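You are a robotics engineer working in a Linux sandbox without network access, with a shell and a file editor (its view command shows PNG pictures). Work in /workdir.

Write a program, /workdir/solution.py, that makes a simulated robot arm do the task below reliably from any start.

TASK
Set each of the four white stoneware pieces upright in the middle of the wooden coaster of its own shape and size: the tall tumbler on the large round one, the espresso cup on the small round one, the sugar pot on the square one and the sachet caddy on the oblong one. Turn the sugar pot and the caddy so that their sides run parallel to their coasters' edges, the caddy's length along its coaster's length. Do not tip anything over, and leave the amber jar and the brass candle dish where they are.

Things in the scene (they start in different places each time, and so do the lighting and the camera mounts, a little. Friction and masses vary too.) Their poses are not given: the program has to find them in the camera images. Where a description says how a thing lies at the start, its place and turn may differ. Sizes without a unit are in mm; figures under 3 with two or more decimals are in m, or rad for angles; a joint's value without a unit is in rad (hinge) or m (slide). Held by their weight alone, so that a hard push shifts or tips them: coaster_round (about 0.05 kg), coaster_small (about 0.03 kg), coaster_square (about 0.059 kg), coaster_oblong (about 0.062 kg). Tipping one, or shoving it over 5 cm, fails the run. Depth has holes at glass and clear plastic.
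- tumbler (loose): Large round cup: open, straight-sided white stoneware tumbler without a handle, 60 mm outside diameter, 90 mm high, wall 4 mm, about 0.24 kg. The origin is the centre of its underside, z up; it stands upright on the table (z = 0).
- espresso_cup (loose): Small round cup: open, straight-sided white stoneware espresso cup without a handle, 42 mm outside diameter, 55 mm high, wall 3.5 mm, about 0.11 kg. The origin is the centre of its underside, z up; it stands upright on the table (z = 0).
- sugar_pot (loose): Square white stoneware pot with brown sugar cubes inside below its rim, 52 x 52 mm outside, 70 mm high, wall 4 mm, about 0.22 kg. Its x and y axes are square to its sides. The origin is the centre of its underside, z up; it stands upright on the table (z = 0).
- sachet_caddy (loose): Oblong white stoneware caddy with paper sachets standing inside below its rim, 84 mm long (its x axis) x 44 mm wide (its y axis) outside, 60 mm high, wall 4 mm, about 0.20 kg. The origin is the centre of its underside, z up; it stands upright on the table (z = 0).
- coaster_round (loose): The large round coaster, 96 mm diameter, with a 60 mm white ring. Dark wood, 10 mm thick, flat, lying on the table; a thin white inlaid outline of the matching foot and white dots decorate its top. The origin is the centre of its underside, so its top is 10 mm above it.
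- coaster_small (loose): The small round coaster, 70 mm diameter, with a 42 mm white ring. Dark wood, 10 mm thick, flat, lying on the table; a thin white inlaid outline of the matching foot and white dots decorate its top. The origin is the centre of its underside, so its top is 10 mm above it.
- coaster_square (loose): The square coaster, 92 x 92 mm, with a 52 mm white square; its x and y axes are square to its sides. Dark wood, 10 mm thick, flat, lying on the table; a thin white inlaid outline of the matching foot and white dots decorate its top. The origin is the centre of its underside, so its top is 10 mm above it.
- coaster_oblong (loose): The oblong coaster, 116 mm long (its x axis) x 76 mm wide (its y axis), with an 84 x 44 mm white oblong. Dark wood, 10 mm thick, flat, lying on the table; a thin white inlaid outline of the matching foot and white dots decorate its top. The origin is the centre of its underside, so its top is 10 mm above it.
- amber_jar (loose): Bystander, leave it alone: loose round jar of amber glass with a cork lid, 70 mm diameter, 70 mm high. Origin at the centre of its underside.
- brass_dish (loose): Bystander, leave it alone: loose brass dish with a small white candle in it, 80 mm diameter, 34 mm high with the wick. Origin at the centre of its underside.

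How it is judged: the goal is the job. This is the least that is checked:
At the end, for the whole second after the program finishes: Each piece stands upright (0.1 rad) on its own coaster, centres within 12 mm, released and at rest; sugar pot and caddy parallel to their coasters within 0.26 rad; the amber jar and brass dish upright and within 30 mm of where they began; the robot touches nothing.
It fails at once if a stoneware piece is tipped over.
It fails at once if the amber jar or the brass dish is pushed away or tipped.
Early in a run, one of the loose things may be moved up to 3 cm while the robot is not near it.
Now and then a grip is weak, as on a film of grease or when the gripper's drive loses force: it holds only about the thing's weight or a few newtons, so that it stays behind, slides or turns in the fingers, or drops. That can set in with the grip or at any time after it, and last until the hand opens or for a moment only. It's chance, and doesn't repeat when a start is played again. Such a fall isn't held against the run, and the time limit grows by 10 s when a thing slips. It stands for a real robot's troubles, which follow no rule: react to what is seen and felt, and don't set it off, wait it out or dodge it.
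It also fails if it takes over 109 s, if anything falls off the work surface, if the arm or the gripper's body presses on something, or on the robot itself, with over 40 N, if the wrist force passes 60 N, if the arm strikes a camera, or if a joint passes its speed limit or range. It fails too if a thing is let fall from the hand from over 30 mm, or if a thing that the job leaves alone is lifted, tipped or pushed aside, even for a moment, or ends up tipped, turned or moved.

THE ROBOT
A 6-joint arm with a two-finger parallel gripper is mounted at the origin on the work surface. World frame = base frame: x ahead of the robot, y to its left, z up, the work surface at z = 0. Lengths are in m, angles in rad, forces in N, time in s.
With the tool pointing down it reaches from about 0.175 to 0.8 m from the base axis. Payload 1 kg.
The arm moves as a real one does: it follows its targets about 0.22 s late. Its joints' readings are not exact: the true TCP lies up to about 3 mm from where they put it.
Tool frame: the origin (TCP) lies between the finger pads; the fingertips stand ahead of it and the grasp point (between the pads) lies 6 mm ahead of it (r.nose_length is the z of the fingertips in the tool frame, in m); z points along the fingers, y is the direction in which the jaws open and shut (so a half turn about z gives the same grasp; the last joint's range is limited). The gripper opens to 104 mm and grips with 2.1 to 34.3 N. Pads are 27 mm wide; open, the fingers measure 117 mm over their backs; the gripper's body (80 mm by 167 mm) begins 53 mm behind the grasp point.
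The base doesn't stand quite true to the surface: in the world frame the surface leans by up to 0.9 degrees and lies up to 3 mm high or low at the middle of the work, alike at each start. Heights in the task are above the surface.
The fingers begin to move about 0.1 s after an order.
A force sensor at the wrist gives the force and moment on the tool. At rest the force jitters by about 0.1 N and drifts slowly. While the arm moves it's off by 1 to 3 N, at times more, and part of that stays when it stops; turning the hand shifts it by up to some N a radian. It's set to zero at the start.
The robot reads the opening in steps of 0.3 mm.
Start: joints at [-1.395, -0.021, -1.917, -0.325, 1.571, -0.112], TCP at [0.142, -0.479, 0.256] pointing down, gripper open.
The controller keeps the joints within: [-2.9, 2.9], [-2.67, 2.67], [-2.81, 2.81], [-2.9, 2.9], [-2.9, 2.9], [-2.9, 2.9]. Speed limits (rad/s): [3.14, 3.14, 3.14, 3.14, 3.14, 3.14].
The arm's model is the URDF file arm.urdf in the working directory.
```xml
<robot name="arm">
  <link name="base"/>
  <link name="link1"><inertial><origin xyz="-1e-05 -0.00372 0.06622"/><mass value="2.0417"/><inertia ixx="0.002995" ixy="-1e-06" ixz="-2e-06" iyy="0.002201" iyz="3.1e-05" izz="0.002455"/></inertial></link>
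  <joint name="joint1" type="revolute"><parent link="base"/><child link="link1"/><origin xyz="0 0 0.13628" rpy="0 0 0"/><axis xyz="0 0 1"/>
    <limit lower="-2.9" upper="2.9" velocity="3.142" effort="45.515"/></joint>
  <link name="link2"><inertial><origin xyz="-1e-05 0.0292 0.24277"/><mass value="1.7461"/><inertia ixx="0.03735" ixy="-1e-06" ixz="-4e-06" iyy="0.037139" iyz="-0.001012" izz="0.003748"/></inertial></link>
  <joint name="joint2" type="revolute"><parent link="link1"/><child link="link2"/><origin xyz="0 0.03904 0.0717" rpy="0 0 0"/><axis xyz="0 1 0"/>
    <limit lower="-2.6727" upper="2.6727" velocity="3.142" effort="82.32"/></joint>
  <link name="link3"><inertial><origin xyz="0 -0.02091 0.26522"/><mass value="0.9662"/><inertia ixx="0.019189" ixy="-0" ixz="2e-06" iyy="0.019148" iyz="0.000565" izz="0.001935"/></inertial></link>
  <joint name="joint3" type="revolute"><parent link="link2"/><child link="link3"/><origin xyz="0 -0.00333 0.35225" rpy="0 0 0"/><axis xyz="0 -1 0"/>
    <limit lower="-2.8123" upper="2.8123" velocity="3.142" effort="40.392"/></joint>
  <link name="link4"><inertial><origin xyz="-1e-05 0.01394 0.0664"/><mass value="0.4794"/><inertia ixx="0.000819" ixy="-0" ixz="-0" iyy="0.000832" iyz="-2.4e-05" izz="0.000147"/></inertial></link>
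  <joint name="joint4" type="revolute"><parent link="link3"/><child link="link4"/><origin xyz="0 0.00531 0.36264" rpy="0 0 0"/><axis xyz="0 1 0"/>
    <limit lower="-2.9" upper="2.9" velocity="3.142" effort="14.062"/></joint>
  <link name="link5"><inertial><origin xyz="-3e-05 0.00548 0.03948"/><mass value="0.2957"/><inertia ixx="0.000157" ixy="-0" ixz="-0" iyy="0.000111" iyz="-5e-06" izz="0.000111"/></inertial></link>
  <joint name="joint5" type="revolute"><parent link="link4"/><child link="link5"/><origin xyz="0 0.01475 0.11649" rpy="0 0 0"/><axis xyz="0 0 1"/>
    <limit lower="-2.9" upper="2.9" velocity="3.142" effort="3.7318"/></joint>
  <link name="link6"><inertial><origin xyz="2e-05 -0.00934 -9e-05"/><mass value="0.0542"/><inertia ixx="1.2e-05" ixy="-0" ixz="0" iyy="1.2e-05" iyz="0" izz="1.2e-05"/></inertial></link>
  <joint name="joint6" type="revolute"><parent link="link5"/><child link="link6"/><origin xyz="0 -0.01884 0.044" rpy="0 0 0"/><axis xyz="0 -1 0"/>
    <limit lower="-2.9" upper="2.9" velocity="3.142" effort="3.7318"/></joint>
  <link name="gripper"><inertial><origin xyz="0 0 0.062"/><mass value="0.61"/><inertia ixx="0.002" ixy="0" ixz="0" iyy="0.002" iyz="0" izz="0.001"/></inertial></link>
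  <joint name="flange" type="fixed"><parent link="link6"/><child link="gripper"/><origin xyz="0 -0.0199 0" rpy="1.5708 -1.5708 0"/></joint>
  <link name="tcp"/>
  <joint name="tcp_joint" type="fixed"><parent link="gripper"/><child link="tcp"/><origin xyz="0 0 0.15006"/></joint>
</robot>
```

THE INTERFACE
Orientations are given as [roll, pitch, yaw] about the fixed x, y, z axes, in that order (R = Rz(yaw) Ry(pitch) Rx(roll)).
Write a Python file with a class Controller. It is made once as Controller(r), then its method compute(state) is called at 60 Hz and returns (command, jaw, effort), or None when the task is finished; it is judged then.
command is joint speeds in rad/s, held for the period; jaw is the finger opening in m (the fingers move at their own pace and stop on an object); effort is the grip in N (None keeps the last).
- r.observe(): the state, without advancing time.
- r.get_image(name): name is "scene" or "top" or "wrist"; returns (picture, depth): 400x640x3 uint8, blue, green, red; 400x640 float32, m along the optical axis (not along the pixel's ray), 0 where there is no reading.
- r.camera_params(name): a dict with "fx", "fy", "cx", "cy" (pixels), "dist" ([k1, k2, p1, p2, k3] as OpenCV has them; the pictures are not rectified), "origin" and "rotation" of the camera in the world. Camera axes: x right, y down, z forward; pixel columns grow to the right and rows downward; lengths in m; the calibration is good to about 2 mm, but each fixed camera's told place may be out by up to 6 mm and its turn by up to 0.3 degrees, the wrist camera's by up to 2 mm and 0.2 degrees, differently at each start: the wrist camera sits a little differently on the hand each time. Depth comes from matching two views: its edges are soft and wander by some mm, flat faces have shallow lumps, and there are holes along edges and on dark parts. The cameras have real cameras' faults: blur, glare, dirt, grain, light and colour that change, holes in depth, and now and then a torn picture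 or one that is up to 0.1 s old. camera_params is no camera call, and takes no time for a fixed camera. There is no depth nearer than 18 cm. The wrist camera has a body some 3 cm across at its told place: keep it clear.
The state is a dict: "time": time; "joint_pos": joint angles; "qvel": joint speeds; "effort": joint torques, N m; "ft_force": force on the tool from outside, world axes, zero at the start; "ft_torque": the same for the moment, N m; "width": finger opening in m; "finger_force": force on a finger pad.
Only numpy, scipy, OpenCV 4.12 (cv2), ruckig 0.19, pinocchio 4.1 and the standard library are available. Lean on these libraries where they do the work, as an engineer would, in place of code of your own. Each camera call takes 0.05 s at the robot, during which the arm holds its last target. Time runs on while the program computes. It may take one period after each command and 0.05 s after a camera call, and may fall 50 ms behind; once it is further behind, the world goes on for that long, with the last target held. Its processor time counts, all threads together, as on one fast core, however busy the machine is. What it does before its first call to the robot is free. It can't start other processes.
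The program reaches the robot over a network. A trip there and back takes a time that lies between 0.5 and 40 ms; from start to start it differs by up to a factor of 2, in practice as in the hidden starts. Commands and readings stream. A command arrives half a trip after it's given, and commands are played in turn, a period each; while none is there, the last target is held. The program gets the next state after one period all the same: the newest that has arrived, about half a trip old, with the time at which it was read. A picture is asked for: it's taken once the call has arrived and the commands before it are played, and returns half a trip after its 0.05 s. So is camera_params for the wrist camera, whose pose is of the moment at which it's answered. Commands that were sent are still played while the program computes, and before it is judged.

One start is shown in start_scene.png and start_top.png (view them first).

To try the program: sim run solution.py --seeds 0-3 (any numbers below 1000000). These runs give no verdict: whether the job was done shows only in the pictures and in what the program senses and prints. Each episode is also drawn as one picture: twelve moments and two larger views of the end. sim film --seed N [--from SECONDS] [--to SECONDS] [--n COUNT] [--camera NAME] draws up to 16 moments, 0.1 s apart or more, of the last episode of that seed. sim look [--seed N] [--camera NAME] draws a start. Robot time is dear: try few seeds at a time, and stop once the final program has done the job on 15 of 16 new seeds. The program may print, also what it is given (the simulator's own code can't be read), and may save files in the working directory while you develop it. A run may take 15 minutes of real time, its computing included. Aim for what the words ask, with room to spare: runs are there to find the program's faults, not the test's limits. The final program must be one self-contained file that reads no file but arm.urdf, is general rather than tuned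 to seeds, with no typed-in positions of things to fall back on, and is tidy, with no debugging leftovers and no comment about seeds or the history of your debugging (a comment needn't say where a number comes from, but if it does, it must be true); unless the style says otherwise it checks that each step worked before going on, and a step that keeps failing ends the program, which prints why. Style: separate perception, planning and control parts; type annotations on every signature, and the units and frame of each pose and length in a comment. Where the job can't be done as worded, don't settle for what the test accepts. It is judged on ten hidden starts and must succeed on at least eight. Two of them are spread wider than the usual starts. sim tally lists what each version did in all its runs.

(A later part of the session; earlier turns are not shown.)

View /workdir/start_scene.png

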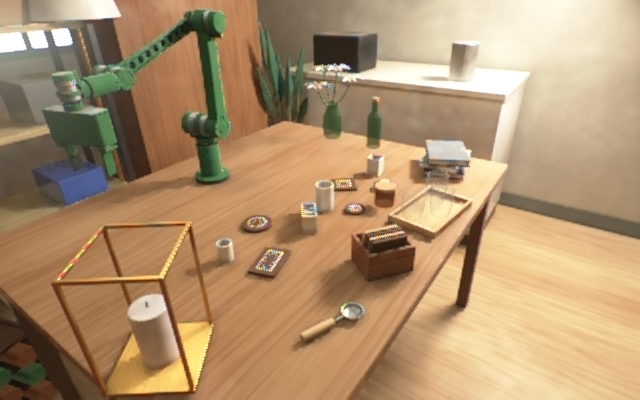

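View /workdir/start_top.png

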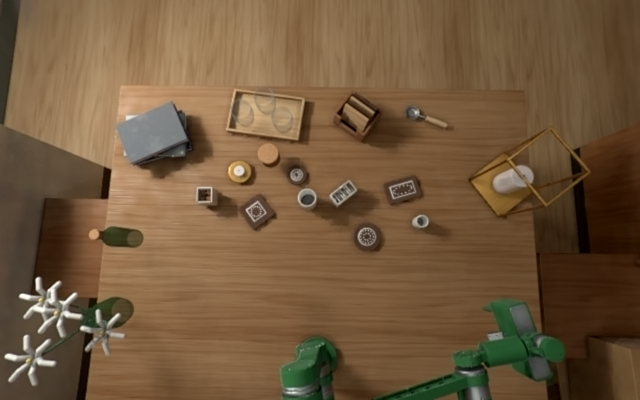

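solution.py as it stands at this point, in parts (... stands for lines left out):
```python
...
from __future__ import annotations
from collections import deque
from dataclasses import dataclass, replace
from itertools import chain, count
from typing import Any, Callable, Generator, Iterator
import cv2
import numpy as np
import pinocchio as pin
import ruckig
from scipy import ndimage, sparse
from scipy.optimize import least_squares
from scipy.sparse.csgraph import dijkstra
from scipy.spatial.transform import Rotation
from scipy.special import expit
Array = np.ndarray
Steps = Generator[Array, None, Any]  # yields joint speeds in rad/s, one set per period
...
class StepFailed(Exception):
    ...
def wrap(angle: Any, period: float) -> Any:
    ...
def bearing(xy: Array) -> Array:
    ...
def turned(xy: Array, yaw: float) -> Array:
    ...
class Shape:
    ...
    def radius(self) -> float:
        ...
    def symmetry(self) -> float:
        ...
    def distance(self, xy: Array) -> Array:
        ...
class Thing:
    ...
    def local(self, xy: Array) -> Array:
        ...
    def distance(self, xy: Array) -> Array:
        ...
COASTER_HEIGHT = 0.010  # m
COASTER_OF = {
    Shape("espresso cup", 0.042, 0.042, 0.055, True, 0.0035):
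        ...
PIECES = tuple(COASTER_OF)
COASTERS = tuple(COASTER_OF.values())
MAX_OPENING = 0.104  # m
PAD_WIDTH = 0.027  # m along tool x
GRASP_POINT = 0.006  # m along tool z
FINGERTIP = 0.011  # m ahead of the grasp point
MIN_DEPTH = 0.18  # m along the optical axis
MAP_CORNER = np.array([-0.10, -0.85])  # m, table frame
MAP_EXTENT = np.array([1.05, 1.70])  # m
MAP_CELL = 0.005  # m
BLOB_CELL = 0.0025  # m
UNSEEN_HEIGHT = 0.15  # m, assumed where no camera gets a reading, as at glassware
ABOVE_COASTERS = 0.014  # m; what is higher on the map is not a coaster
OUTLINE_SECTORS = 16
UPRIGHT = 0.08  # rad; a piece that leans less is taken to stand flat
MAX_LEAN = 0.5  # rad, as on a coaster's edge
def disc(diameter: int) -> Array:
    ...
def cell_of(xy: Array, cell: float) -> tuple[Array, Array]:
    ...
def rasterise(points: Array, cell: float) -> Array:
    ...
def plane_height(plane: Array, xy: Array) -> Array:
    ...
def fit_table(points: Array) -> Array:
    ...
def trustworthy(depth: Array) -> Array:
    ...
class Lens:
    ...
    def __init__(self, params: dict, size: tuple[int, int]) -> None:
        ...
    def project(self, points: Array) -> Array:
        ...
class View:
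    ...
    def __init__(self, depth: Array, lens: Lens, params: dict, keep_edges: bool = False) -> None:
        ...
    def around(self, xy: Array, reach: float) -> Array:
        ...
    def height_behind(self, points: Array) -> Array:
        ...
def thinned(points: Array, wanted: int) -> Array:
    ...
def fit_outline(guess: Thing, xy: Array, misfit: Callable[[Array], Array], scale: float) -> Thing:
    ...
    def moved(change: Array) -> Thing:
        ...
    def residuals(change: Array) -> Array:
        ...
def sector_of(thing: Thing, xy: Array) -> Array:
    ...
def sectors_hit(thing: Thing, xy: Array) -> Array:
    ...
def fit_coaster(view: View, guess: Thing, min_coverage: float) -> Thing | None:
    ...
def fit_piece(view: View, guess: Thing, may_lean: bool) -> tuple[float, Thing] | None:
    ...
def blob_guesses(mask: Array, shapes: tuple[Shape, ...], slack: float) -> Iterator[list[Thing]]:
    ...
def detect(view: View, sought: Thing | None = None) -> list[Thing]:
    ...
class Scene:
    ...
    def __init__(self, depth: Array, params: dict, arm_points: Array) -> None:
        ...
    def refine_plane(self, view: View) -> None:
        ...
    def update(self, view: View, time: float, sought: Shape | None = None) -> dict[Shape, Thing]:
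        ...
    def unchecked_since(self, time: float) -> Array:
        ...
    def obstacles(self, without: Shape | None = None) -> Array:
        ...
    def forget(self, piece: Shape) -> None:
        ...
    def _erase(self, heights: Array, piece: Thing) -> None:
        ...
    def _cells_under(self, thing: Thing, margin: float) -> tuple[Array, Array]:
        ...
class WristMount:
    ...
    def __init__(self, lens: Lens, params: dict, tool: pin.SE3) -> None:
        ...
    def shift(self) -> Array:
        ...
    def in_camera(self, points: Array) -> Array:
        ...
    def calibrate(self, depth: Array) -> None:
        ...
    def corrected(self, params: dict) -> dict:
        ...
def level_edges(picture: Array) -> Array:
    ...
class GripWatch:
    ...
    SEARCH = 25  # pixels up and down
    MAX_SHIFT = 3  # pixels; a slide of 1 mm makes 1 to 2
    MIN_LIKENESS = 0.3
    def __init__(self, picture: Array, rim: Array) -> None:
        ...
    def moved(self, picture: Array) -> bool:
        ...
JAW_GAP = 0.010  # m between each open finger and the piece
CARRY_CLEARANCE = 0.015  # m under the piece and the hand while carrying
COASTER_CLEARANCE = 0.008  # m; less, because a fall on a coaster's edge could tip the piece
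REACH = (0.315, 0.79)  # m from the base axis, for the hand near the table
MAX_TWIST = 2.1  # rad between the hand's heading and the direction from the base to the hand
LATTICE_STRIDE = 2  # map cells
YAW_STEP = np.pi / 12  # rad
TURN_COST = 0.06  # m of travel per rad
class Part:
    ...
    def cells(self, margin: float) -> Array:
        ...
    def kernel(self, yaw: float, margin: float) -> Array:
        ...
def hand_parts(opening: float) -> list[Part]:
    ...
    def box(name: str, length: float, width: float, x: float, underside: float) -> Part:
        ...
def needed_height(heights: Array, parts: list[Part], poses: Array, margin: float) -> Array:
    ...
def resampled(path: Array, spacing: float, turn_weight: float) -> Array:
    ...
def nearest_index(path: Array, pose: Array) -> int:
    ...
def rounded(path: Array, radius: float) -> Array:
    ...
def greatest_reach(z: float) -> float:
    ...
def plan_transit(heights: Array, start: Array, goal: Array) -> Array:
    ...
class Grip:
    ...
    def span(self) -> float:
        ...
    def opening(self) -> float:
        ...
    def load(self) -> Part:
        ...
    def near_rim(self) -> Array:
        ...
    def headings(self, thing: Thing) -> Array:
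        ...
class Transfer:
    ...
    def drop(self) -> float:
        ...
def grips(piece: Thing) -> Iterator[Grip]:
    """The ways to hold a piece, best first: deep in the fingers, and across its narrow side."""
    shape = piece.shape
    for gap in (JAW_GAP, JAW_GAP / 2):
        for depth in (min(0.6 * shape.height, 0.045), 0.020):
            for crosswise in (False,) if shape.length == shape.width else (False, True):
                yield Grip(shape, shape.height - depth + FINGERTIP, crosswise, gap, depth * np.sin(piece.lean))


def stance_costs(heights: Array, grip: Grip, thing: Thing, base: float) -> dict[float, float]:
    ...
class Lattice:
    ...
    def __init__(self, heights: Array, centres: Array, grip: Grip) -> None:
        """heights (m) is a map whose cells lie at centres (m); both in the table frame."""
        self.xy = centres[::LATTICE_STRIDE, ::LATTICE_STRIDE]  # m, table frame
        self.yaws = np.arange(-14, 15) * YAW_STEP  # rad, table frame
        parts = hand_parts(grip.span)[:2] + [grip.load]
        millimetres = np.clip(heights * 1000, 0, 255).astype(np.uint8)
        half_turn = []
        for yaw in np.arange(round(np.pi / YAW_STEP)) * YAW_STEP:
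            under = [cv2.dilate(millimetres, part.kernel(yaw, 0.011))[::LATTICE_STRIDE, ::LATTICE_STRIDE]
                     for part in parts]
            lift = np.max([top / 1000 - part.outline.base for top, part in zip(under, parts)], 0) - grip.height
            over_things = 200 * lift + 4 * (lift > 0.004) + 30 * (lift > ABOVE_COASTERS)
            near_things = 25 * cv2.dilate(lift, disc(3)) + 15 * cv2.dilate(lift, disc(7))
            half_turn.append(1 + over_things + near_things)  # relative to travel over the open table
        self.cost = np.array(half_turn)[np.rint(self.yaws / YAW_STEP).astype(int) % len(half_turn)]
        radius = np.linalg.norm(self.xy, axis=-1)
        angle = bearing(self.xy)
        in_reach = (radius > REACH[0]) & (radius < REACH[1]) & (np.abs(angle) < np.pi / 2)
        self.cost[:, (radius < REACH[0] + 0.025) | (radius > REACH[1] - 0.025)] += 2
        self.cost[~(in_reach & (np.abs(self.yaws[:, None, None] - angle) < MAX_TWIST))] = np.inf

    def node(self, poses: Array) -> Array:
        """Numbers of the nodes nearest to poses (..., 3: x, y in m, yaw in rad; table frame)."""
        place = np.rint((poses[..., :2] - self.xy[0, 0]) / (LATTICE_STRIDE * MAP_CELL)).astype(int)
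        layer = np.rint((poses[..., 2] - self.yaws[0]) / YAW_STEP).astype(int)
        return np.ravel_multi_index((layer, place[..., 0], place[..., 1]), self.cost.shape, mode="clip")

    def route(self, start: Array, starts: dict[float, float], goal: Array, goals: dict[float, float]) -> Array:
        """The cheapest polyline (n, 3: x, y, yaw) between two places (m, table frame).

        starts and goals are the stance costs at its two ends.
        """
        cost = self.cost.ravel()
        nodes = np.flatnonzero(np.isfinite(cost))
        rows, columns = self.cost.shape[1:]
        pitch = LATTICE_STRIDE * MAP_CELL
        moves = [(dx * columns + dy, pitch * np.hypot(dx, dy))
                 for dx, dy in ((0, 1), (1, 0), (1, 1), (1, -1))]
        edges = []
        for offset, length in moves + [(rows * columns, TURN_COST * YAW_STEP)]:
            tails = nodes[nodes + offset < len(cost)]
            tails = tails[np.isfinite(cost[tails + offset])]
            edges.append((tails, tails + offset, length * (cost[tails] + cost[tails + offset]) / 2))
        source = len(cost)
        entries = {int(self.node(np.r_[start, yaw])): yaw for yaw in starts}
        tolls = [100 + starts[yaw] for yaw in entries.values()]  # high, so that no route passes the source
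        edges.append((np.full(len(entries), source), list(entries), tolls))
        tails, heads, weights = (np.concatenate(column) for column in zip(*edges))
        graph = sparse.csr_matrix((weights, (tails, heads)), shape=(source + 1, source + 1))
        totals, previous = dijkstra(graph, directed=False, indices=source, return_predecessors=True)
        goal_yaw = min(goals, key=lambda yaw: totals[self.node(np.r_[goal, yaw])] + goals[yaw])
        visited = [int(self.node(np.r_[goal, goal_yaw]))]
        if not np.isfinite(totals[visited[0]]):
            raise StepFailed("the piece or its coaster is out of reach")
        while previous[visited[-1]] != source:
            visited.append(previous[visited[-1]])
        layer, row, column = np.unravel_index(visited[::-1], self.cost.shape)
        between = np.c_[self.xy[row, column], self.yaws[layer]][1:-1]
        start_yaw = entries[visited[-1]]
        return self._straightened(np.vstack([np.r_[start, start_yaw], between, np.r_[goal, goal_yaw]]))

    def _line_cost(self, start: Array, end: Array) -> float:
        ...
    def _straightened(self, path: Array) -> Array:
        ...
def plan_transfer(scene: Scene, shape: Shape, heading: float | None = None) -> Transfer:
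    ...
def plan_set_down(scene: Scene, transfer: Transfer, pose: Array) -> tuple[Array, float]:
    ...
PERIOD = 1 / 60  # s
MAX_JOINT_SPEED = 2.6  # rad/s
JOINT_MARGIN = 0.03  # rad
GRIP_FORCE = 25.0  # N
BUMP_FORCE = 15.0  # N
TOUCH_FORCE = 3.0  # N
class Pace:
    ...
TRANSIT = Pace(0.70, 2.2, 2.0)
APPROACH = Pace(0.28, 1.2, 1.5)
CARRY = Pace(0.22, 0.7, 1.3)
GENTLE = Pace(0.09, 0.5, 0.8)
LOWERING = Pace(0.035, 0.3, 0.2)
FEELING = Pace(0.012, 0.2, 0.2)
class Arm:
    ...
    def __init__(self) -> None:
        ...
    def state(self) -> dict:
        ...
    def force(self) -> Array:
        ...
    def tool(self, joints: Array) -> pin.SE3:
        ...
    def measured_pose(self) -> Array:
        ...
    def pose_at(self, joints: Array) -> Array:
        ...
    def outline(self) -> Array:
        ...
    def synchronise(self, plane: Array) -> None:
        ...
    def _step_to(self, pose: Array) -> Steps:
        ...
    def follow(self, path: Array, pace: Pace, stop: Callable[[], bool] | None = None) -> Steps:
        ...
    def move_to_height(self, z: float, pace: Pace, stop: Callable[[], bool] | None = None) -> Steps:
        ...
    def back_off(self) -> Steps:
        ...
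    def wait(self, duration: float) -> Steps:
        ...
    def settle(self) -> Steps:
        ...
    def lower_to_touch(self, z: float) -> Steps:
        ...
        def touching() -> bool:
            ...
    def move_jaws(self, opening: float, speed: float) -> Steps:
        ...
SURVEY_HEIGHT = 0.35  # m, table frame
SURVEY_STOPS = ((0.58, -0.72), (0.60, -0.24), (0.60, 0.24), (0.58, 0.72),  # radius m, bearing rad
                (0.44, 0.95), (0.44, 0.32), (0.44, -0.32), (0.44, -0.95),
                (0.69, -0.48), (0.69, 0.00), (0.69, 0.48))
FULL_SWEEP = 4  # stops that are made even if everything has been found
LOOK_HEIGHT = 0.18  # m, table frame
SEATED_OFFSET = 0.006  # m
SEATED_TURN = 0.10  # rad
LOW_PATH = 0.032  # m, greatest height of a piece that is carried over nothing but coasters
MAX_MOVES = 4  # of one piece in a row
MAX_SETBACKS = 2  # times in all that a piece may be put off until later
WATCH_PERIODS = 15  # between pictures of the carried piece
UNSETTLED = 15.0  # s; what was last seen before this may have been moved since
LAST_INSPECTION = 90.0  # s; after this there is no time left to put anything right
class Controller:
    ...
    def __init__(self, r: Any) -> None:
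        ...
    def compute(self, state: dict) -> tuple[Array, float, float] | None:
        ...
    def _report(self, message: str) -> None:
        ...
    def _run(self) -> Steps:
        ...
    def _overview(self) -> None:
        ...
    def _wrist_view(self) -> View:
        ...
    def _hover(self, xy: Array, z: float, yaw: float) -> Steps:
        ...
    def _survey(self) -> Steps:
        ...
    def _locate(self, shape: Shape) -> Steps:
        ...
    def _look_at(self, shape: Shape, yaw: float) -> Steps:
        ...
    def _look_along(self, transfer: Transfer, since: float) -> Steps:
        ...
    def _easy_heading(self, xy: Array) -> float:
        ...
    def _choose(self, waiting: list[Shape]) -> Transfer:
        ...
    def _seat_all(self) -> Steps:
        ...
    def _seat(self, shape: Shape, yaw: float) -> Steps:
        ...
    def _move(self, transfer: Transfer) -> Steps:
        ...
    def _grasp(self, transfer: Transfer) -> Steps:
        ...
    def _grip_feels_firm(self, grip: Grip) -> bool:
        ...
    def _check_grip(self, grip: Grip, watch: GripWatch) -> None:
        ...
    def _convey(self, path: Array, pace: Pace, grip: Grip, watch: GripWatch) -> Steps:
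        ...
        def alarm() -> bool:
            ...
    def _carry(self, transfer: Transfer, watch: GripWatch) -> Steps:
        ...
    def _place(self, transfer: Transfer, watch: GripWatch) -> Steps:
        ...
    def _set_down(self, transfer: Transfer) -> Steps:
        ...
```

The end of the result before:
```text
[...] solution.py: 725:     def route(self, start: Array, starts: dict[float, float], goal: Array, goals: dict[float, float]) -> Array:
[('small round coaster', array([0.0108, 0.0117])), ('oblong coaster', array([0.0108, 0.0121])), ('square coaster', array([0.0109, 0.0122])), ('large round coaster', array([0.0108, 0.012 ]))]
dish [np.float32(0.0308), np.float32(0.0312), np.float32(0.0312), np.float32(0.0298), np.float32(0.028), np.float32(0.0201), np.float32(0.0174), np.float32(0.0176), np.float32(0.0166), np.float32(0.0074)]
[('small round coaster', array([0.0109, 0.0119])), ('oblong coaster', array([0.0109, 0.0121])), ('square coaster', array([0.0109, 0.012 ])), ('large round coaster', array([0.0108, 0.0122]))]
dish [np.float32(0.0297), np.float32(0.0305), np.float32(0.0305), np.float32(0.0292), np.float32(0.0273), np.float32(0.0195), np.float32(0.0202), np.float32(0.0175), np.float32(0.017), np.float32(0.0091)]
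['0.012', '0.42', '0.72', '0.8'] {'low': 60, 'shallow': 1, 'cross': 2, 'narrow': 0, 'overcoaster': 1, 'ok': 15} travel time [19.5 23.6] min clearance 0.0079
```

```bash
cd /workdir; python3 - <<'EOF'
s=open('solution.py').read()
def rep(a,b):
    global s
    assert s.count(a)==1,(s.count(a),a)
    s=s.replace(a,b)
rep('''            for crosswise in (False,) if shape.length == shape.width else (False, True):
                yield Grip(shape, shape.height - depth + FINGERTIP, crosswise, gap, depth * np.sin(piece.lean))
''','''            height, slant = shape.height - depth + FINGERTIP, depth * np.sin(piece.lean)
            for crosswise in (False,) if shape.length == shape.width else (False, True):
                yield Grip(shape, height, crosswise, gap, slant)
''')
rep('''            lift = np.max([top / 1000 - part.outline.base for top, part in zip(under, parts)], 0) - grip.height
''','''            needed = np.max([top / 1000 - part.outline.base for top, part in zip(under, parts)], axis=0)
            lift = needed - grip.height
''')
rep('''    def route(self, start: Array, starts: dict[float, float], goal: Array, goals: dict[float, float]) -> Array:
''','''    def route(self, start: Array, starts: dict[float, float],
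              goal: Array, goals: dict[float, float]) -> Array:
''')
open('solution.py','w').write(s)
EOF
md5sum solution.py; time sim run solution.py --seeds 100-103
```

```text
146c86e8ab9b9dd9c2a447af4aa83da5  solution.py
seed 100: ran (76.91 s, 4.67 s of it while the program computed)
  peaks (forces smoothed over 0.04 s; joint_speed as a share of its limit): {'wrist_N': 7.54, 'joint_speed': 0.64}
  printed:
     23.9 s  espresso cup: on its coaster, 0.9 mm and 0.00 rad off
     39.2 s  sachet caddy: on its coaster, 1.4 mm and 0.00 rad off
     54.8 s  sugar pot: on its coaster, 0.7 mm and 0.01 rad off
     70.2 s  tumbler: on its coaster, 1.6 mm and 0.00 rad off
     72.0 s  espresso cup: on its coaster, 1.0 mm and 0.00 rad off
     73.7 s  sachet caddy: on its coaster, 3.4 mm and 0.00 rad off
     75.6 s  sugar pot: on its coaster, 1.3 mm and 0.01 rad off
     75.6 s  done: all four pieces were seen on their coasters
seed 101: ran (78.23 s, 4.95 s of it while the program computed)
  peaks (forces smoothed over 0.04 s; joint_speed as a share of its limit): {'wrist_N': 7.73, 'joint_speed': 0.54}
  printed:
     25.5 s  espresso cup: on its coaster, 1.8 mm and 0.00 rad off
     39.4 s  sachet caddy: on its coaster, 0.7 mm and 0.01 rad off
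     53.6 s  sugar pot: on its coaster, 0.9 mm and 0.00 rad off
     71.7 s  tumbler: on its coaster, 0.8 mm and 0.00 rad off
     73.7 s  espresso cup: on its coaster, 1.2 mm and 0.00 rad off
     75.4 s  sachet caddy: on its coaster, 0.9 mm and 0.02 rad off
     76.9 s  sugar pot: on its coaster, 1.5 mm and 0.01 rad off
     76.9 s  done: all four pieces were seen on their coasters
seed 102: ran (72.58 s, 4.7 s of it while the program computed)
  peaks (forces smoothed over 0.04 s; joint_speed as a share of its limit): {'wrist_N': 6.62, 'joint_speed': 0.64}
  printed:
     20.2 s  espresso cup: on its coaster, 1.0 mm and 0.00 rad off
     36.0 s  sachet caddy: on its coaster, 1.4 mm and 0.02 rad off
     52.6 s  sugar pot: on its coaster, 1.1 mm and 0.01 rad off
     66.1 s  tumbler: on its coaster, 1.4 mm and 0.00 rad off
     67.9 s  espresso cup: on its coaster, 1.8 mm and 0.00 rad off
     69.6 s  sachet caddy: on its coaster, 1.6 mm and 0.01 rad off
     71.3 s  sugar pot: on its coaster, 1.8 mm and 0.01 rad off
     71.3 s  done: all four pieces were seen on their coasters
seed 103: ran (71.79 s, 4.74 s of it while the program computed)
  peaks (forces smoothed over 0.04 s; joint_speed as a share of its limit): {'wrist_N': 6.05, 'joint_speed': 0.57}
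  printed:
     20.2 s  espresso cup: on its coaster, 1.0 mm and 0.00 rad off
     35.1 s  sachet caddy: on its coaster, 1.7 mm and 0.02 rad off
     49.8 s  sugar pot: on its coaster, 1.6 mm and 0.00 rad off
     64.5 s  tumbler: on its coaster, 1.5 mm and 0.00 rad off
     66.3 s  espresso cup: on its coaster, 1.1 mm and 0.00 rad off
     68.1 s  sachet caddy: on its coaster, 1.7 mm and 0.02 rad off
     70.5 s  sugar pot: on its coaster, 2.1 mm and 0.01 rad off
     70.5 s  done: all four pieces were seen on their coasters
seed 100 drawn, picture: /workdir/pics/film_19_100.png
seed 101 drawn, picture: /workdir/pics/film_19_101.png
seed 102 drawn, picture: /workdir/pics/film_19_102.png
seed 103 drawn, picture: /workdir/pics/film_19_103.png
4 run

real	3m51.819s
user	0m0.051s
sys	0m0.013s
```

```bash
cd /workdir; time sim run solution.py --seeds 104-115
```

```text
seed 104: ran (72.68 s, 5.28 s of it while the program computed)
  peaks (forces smoothed over 0.04 s; joint_speed as a share of its limit): {'wrist_N': 8.79, 'joint_speed': 0.51}
  printed:
     12.5 s  espresso cup: the jaws did not close on it firmly
     24.0 s  espresso cup: on its coaster, 1.5 mm and 0.00 rad off
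     38.1 s  sachet caddy: on its coaster, 2.4 mm and 0.02 rad off
     51.2 s  sugar pot: on its coaster, 0.7 mm and 0.01 rad off
     66.3 s  tumbler: on its coaster, 1.8 mm and 0.00 rad off
     68.1 s  espresso cup: on its coaster, 1.6 mm and 0.00 rad off
     69.6 s  sachet caddy: on its coaster, 2.6 mm and 0.02 rad off
     71.4 s  sugar pot: on its coaster, 0.7 mm and 0.01 rad off
     71.4 s  done: all four pieces were seen on their coasters
seed 105: ran (80.47 s, 4.41 s of it while the program computed)
  peaks (forces smoothed over 0.04 s; joint_speed as a share of its limit): {'wrist_N': 7.36, 'joint_speed': 0.64}
  printed:
     20.7 s  espresso cup: on its coaster, 1.0 mm and 0.00 rad off
     40.6 s  sachet caddy: on its coaster, 2.0 mm and 0.02 rad off
     56.1 s  sugar pot: on its coaster, 1.2 mm and 0.00 rad off
     73.3 s  tumbler: on its coaster, 1.3 mm and 0.00 rad off
     75.4 s  espresso cup: on its coaster, 0.5 mm and 0.00 rad off
     77.4 s  sachet caddy: on its coaster, 3.7 mm and 0.02 rad off
     79.2 s  sugar pot: on its coaster, 1.0 mm and 0.01 rad off
     79.2 s  done: all four pieces were seen on their coasters
seed 106: ran (90.17 s, 5.62 s of it while the program computed)
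  peaks (forces smoothed over 0.04 s; joint_speed as a share of its limit): {'wrist_N': 6.31, 'joint_speed': 0.65}
  printed:
     24.4 s  espresso cup: on its coaster, 2.0 mm and 0.00 rad off
     31.5 s  sachet caddy: it slipped in the fingers
     37.5 s  sachet caddy: it slipped in the fingers
     52.4 s  sachet caddy: on its coaster, 1.6 mm and 0.01 rad off
     68.6 s  sugar pot: on its coaster, 1.3 mm and 0.01 rad off
     83.2 s  tumbler: on its coaster, 1.5 mm and 0.00 rad off
     85.1 s  espresso cup: on its coaster, 2.0 mm and 0.00 rad off
     87.0 s  sachet caddy: on its coaster, 2.3 mm and 0.01 rad off
     88.8 s  sugar pot: on its coaster, 1.5 mm and 0.00 rad off
     88.8 s  done: all four pieces were seen on their coasters
seed 107: ran (76.04 s, 4.42 s of it while the program computed)
  peaks (forces smoothed over 0.04 s; joint_speed as a share of its limit): {'wrist_N': 8.65, 'joint_speed': 0.57}
  printed:
     24.5 s  espresso cup: on its coaster, 1.1 mm and 0.00 rad off
     39.2 s  sachet caddy: on its coaster, 0.7 mm and 0.02 rad off
     56.8 s  sugar pot: on its coaster, 0.9 mm and 0.01 rad off
     69.1 s  tumbler: on its coaster, 1.0 mm and 0.00 rad off
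     70.8 s  espresso cup: on its coaster, 1.6 mm and 0.00 rad off
     72.5 s  sachet caddy: on its coaster, 1.3 mm and 0.01 rad off
     74.7 s  sugar pot: on its coaster, 1.3 mm and 0.01 rad off
     74.7 s  done: all four pieces were seen on their coasters
seed 108: ran (74.5 s, 5.15 s of it while the program computed)
  peaks (forces smoothed over 0.04 s; joint_speed as a share of its limit): {'wrist_N': 7.47, 'joint_speed': 0.59}
  printed:
     23.7 s  espresso cup: on its coaster, 1.5 mm and 0.00 rad off
     40.2 s  sachet caddy: on its coaster, 0.8 mm and 0.00 rad off
     53.5 s  sugar pot: on its coaster, 1.1 mm and 0.00 rad off
     67.1 s  tumbler: on its coaster, 0.8 mm and 0.00 rad off
     69.4 s  espresso cup: on its coaster, 1.9 mm and 0.00 rad off
     71.6 s  sachet caddy: on its coaster, 1.1 mm and 0.00 rad off
     73.2 s  sugar pot: on its coaster, 1.0 mm and 0.00 rad off
     73.2 s  done: all four pieces were seen on their coasters
seed 109: ran (83.15 s, 4.99 s of it while the program computed)
  peaks (forces smoothed over 0.04 s; joint_speed as a share of its limit): {'wrist_N': 6.77, 'joint_speed': 0.63}
  printed:
     20.5 s  espresso cup: on its coaster, 1.3 mm and 0.00 rad off
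     30.3 s  sachet caddy: it slipped in the fingers
     45.8 s  sachet caddy: on its coaster, 0.9 mm and 0.01 rad off
     62.2 s  sugar pot: on its coaster, 0.8 mm and 0.00 rad off
     76.3 s  tumbler: on its coaster, 1.0 mm and 0.00 rad off
     77.8 s  espresso cup: on its coaster, 1.4 mm and 0.00 rad off
     79.8 s  sachet caddy: on its coaster, 1.3 mm and 0.01 rad off
     81.8 s  sugar pot: on its coaster, 1.3 mm and 0.00 rad off
     81.8 s  done: all four pieces were seen on their coasters
seed 110: ran (74.18 s, 5.62 s of it while the program computed)
  peaks (forces smoothed over 0.04 s; joint_speed as a share of its limit): {'wrist_N': 8.47, 'joint_speed': 0.43}
  printed:
     19.9 s  espresso cup: on its coaster, 0.9 mm and 0.00 rad off
     37.0 s  sachet caddy: on its coaster, 2.0 mm and 0.02 rad off
     50.1 s  sugar pot: on its coaster, 0.9 mm and 0.01 rad off
     67.2 s  tumbler: on its coaster, 0.8 mm and 0.00 rad off
     68.9 s  espresso cup: on its coaster, 0.6 mm and 0.00 rad off
     71.2 s  sachet caddy: on its coaster, 3.0 mm and 0.02 rad off
     72.9 s  sugar pot: on its coaster, 1.3 mm and 0.01 rad off
     72.9 s  done: all four pieces were seen on their coasters
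seed 111: ran (84.73 s, 4.97 s of it while the program computed)
  peaks (forces smoothed over 0.04 s; joint_speed as a share of its limit): {'wrist_N': 6.39, 'joint_speed': 0.64}
  printed:
     18.9 s  espresso cup: on its coaster, 0.8 mm and 0.00 rad off
     38.5 s  sachet caddy: on its coaster, 1.9 mm and 0.00 rad off
     56.3 s  sugar pot: on its coaster, 0.9 mm and 0.01 rad off
     63.6 s  tumbler: it slipped in the fingers
     78.1 s  tumbler: on its coaster, 0.9 mm and 0.00 rad off
     79.9 s  espresso cup: on its coaster, 1.3 mm and 0.00 rad off
     81.6 s  sachet caddy: on its coaster, 2.3 mm and 0.00 rad off
     83.4 s  sugar pot: on its coaster, 1.7 mm and 0.00 rad off
     83.4 s  done: all four pieces were seen on their coasters
seed 112: ran (76.13 s, 4.78 s of it while the program computed)
  peaks (forces smoothed over 0.04 s; joint_speed as a share of its limit): {'wrist_N': 7.84, 'joint_speed': 0.65}
  printed:
     23.6 s  espresso cup: on its coaster, 0.9 mm and 0.00 rad off
     41.1 s  sachet caddy: on its coaster, 4.2 mm and 0.02 rad off
     55.5 s  sugar pot: on its coaster, 1.5 mm and 0.00 rad off
     68.9 s  tumbler: on its coaster, 1.4 mm and 0.00 rad off
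     70.7 s  espresso cup: on its coaster, 2.0 mm and 0.00 rad off
     73.1 s  sachet caddy: on its coaster, 5.0 mm and 0.02 rad off
     74.8 s  sugar pot: on its coaster, 1.4 mm and 0.00 rad off
     74.8 s  done: all four pieces were seen on their coasters
seed 113: ran (76.48 s, 4.59 s of it while the program computed)
  peaks (forces smoothed over 0.04 s; joint_speed as a share of its limit): {'wrist_N': 6.81, 'joint_speed': 0.64}
  printed:
     19.3 s  espresso cup: on its coaster, 1.4 mm and 0.00 rad off
     39.1 s  sachet caddy: on its coaster, 2.6 mm and 0.00 rad off
     54.7 s  sugar pot: on its coaster, 1.4 mm and 0.01 rad off
     69.4 s  tumbler: on its coaster, 1.3 mm and 0.00 rad off
     71.3 s  espresso cup: on its coaster, 1.9 mm and 0.00 rad off
     73.2 s  sachet caddy: on its coaster, 4.7 mm and 0.01 rad off
     75.2 s  sugar pot: on its coaster, 1.8 mm and 0.00 rad off
     75.2 s  done: all four pieces were seen on their coasters
seed 114: ran (72.66 s, 5.41 s of it while the program computed)
  peaks (forces smoothed over 0.04 s; joint_speed as a share of its limit): {'wrist_N': 9.22, 'joint_speed': 0.63}
  printed:
     19.6 s  espresso cup: on its coaster, 1.7 mm and 0.00 rad off
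     34.6 s  sachet caddy: on its coaster, 0.8 mm and 0.00 rad off
     52.0 s  sugar pot: on its coaster, 1.9 mm and 0.00 rad off
     65.8 s  tumbler: on its coaster, 1.0 mm and 0.00 rad off
     67.5 s  espresso cup: on its coaster, 1.6 mm and 0.00 rad off
     69.5 s  sachet caddy: on its coaster, 1.6 mm and 0.01 rad off
     71.3 s  sugar pot: on its coaster, 1.7 mm and 0.00 rad off
     71.3 s  done: all four pieces were seen on their coasters
seed 115: ran (74.48 s, 5.15 s of it while the program computed)
  peaks (forces smoothed over 0.04 s; joint_speed as a share of its limit): {'wrist_N': 8.64, 'joint_speed': 0.62}
  printed:
     23.6 s  espresso cup: on its coaster, 0.4 mm and 0.00 rad off
     39.1 s  sachet caddy: on its coaster, 3.3 mm and 0.01 rad off
     53.5 s  sugar pot: on its coaster, 1.5 mm and 0.00 rad off
     67.4 s  tumbler: on its coaster, 1.0 mm and 0.00 rad off
     69.3 s  espresso cup: on its coaster, 0.7 mm and 0.00 rad off
     71.1 s  sachet caddy: on its coaster, 4.5 mm and 0.02 rad off
     73.2 s  sugar pot: on its coaster, 2.0 mm and 0.01 rad off
     73.2 s  done: all four pieces were seen on their coasters
seed 104 drawn, picture: /workdir/pics/film_31_104.png
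seed 105 drawn, picture: /workdir/pics/film_31_105.png
seed 106 drawn, picture: /workdir/pics/film_31_106.png
seed 107 drawn, picture: /workdir/pics/film_31_107.png
seed 108 drawn, picture: /workdir/pics/film_31_108.png
seed 109 drawn, picture: /workdir/pics/film_31_109.png
seed 110 drawn, picture: /workdir/pics/film_31_110.png
seed 111 drawn, picture: /workdir/pics/film_31_111.png
seed 112 drawn, picture: /workdir/pics/film_31_112.png
seed 113 drawn, picture: /workdir/pics/film_31_113.png
seed 114 drawn, picture: /workdir/pics/film_31_114.png
seed 115 drawn, picture: /workdir/pics/film_31_115.png
12 run

real	10m49.047s
user	0m0.042s
sys	0m0.011s
```

```bash
cd /workdir; python3 - <<'EOF'
import cv2,numpy as np,glob
T=[]
for s in range(100,116):
    im=cv2.imread(glob.glob(f'pics/film_*_{s}.png')[0])[675:,600:]
    c=cv2.resize(im[95:305,120:480],None,fx=1.35,fy=1.35,interpolation=cv2.INTER_CUBIC); c=np.clip(c*(125/c.mean()),0,255).astype(np.uint8); cv2.putText(c,str(s),(4,16),0,.6,(0,255,255),2); T.append(c)
cv2.imwrite('m.png',np.vstack([np.hstack(T[i:i+4]) for i in range(0,16,4)]))
EOF
sim film --seed 106 --from 0 --to 90 --n 2 --camera top; sim tally
```

View /workdir/m.png

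```text
picture: /workdir/pics/part_2_106.png
version 1, dev/probe.py: 1 runs, on seeds 1; peak wrist force 1 N, highest fall 0 mm, largest shift of a thing to be left alone 0 mm
version 2, dev/rec_run.py: 1 runs, on seeds 1; peak wrist force 6 N, highest fall 0 mm, largest shift of a thing to be left alone 0 mm
version 3, dev/rec_run.py: 3 runs, on seeds 2-4; peak wrist force 9 N, highest fall 0 mm, largest shift of a thing to be left alone 0 mm
version 4, dev/rec_run.py: 6 runs, on seeds 5-10; peak wrist force 8 N, highest fall 0 mm, largest shift of a thing to be left alone 0 mm
version 5, dev/inject_run.py: 2 runs, on seeds 2-3; peak wrist force 11 N, highest fall 12 mm, largest shift of a thing to be left alone 0 mm
version 6, dev/inject_run.py: 2 runs, on seeds 2-3; peak wrist force 8 N, highest fall 9 mm, largest shift of a thing to be left alone 0 mm
version 7, solution.py as it stands: 16 runs, on seeds 100-115; peak wrist force 9 N, highest fall 0 mm, largest shift of a thing to be left alone 0 mm
```

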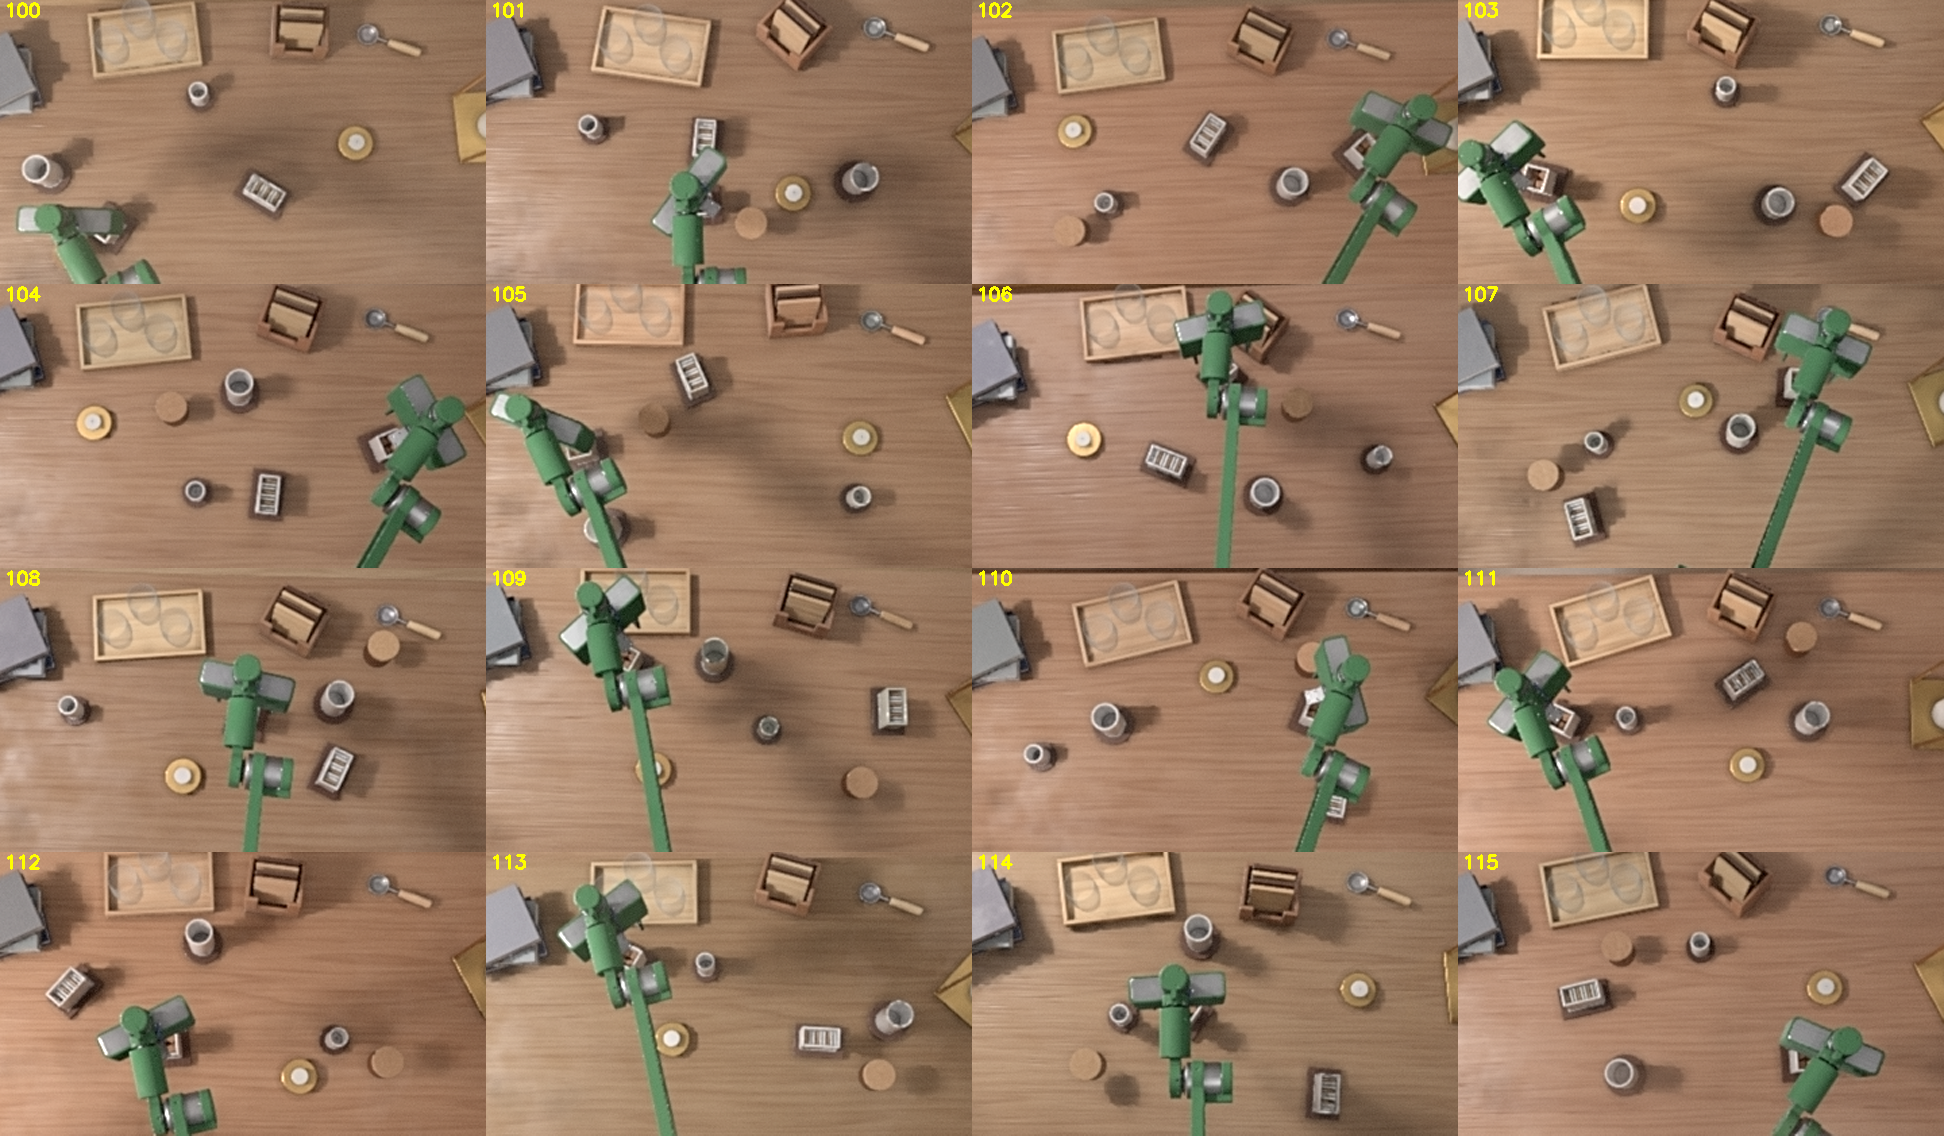

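```bash
cd /workdir; python3 - <<'EOF'
import cv2,numpy as np,glob
T=[]
for s in range(100,116):
    c=cv2.imread(glob.glob(f'pics/film_*_{s}.png')[0])[675:,:600][80:330,160:440].copy(); cv2.putText(c,str(s),(4,16),0,.6,(0,255,255),2); T.append(c)
cv2.imwrite('m.png',np.vstack([np.hstack(T[i:i+4]) for i in range(0,16,4)]))
EOF
md5sum solution.py; grep -n -i -E "seed|debug|dbg|todo" solution.py; rm -rf data m2.png __pycache__; ls
```

View /workdir/m.png

```text
146c86e8ab9b9dd9c2a447af4aa83da5  solution.py
arm.urdf
dev
m.png
pics
solution.py
start_scene.png
start_top.png
```

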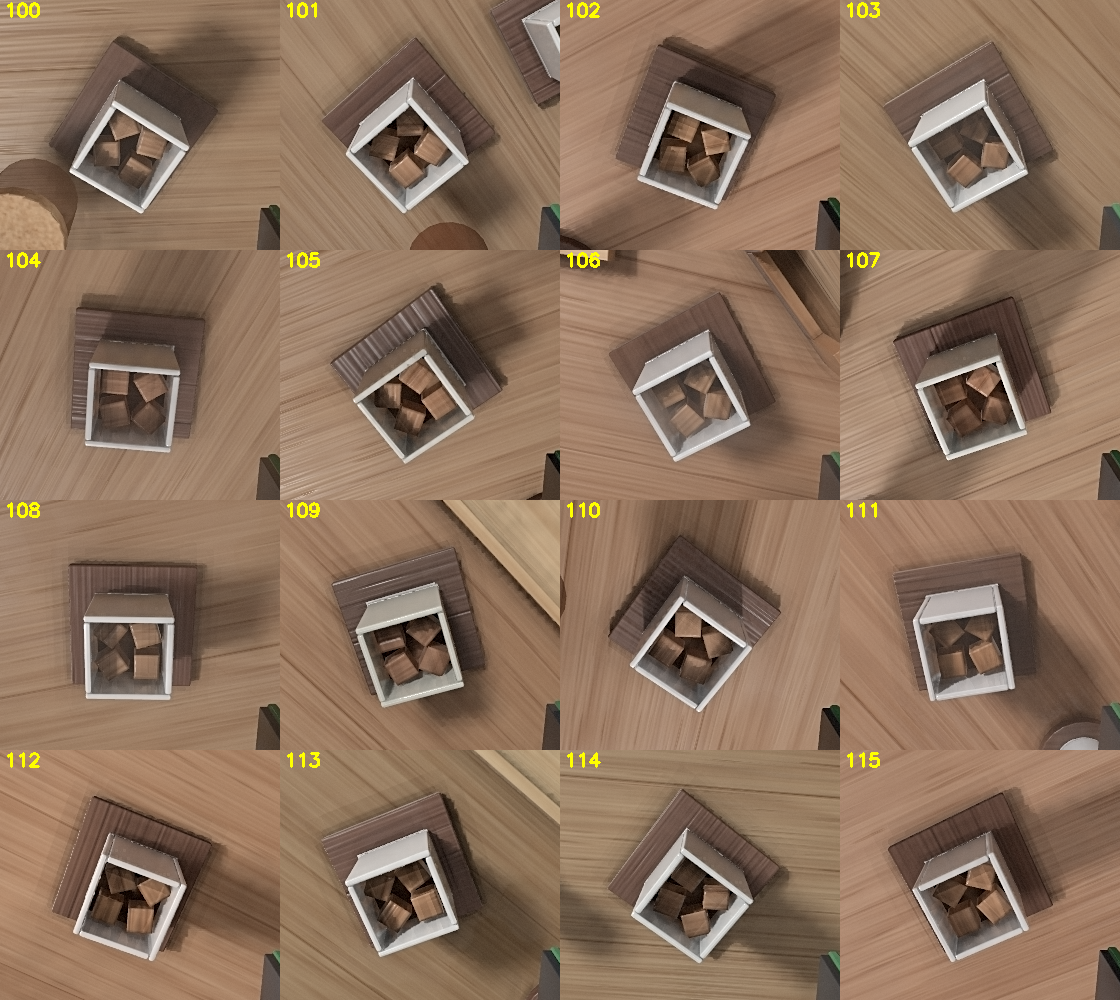

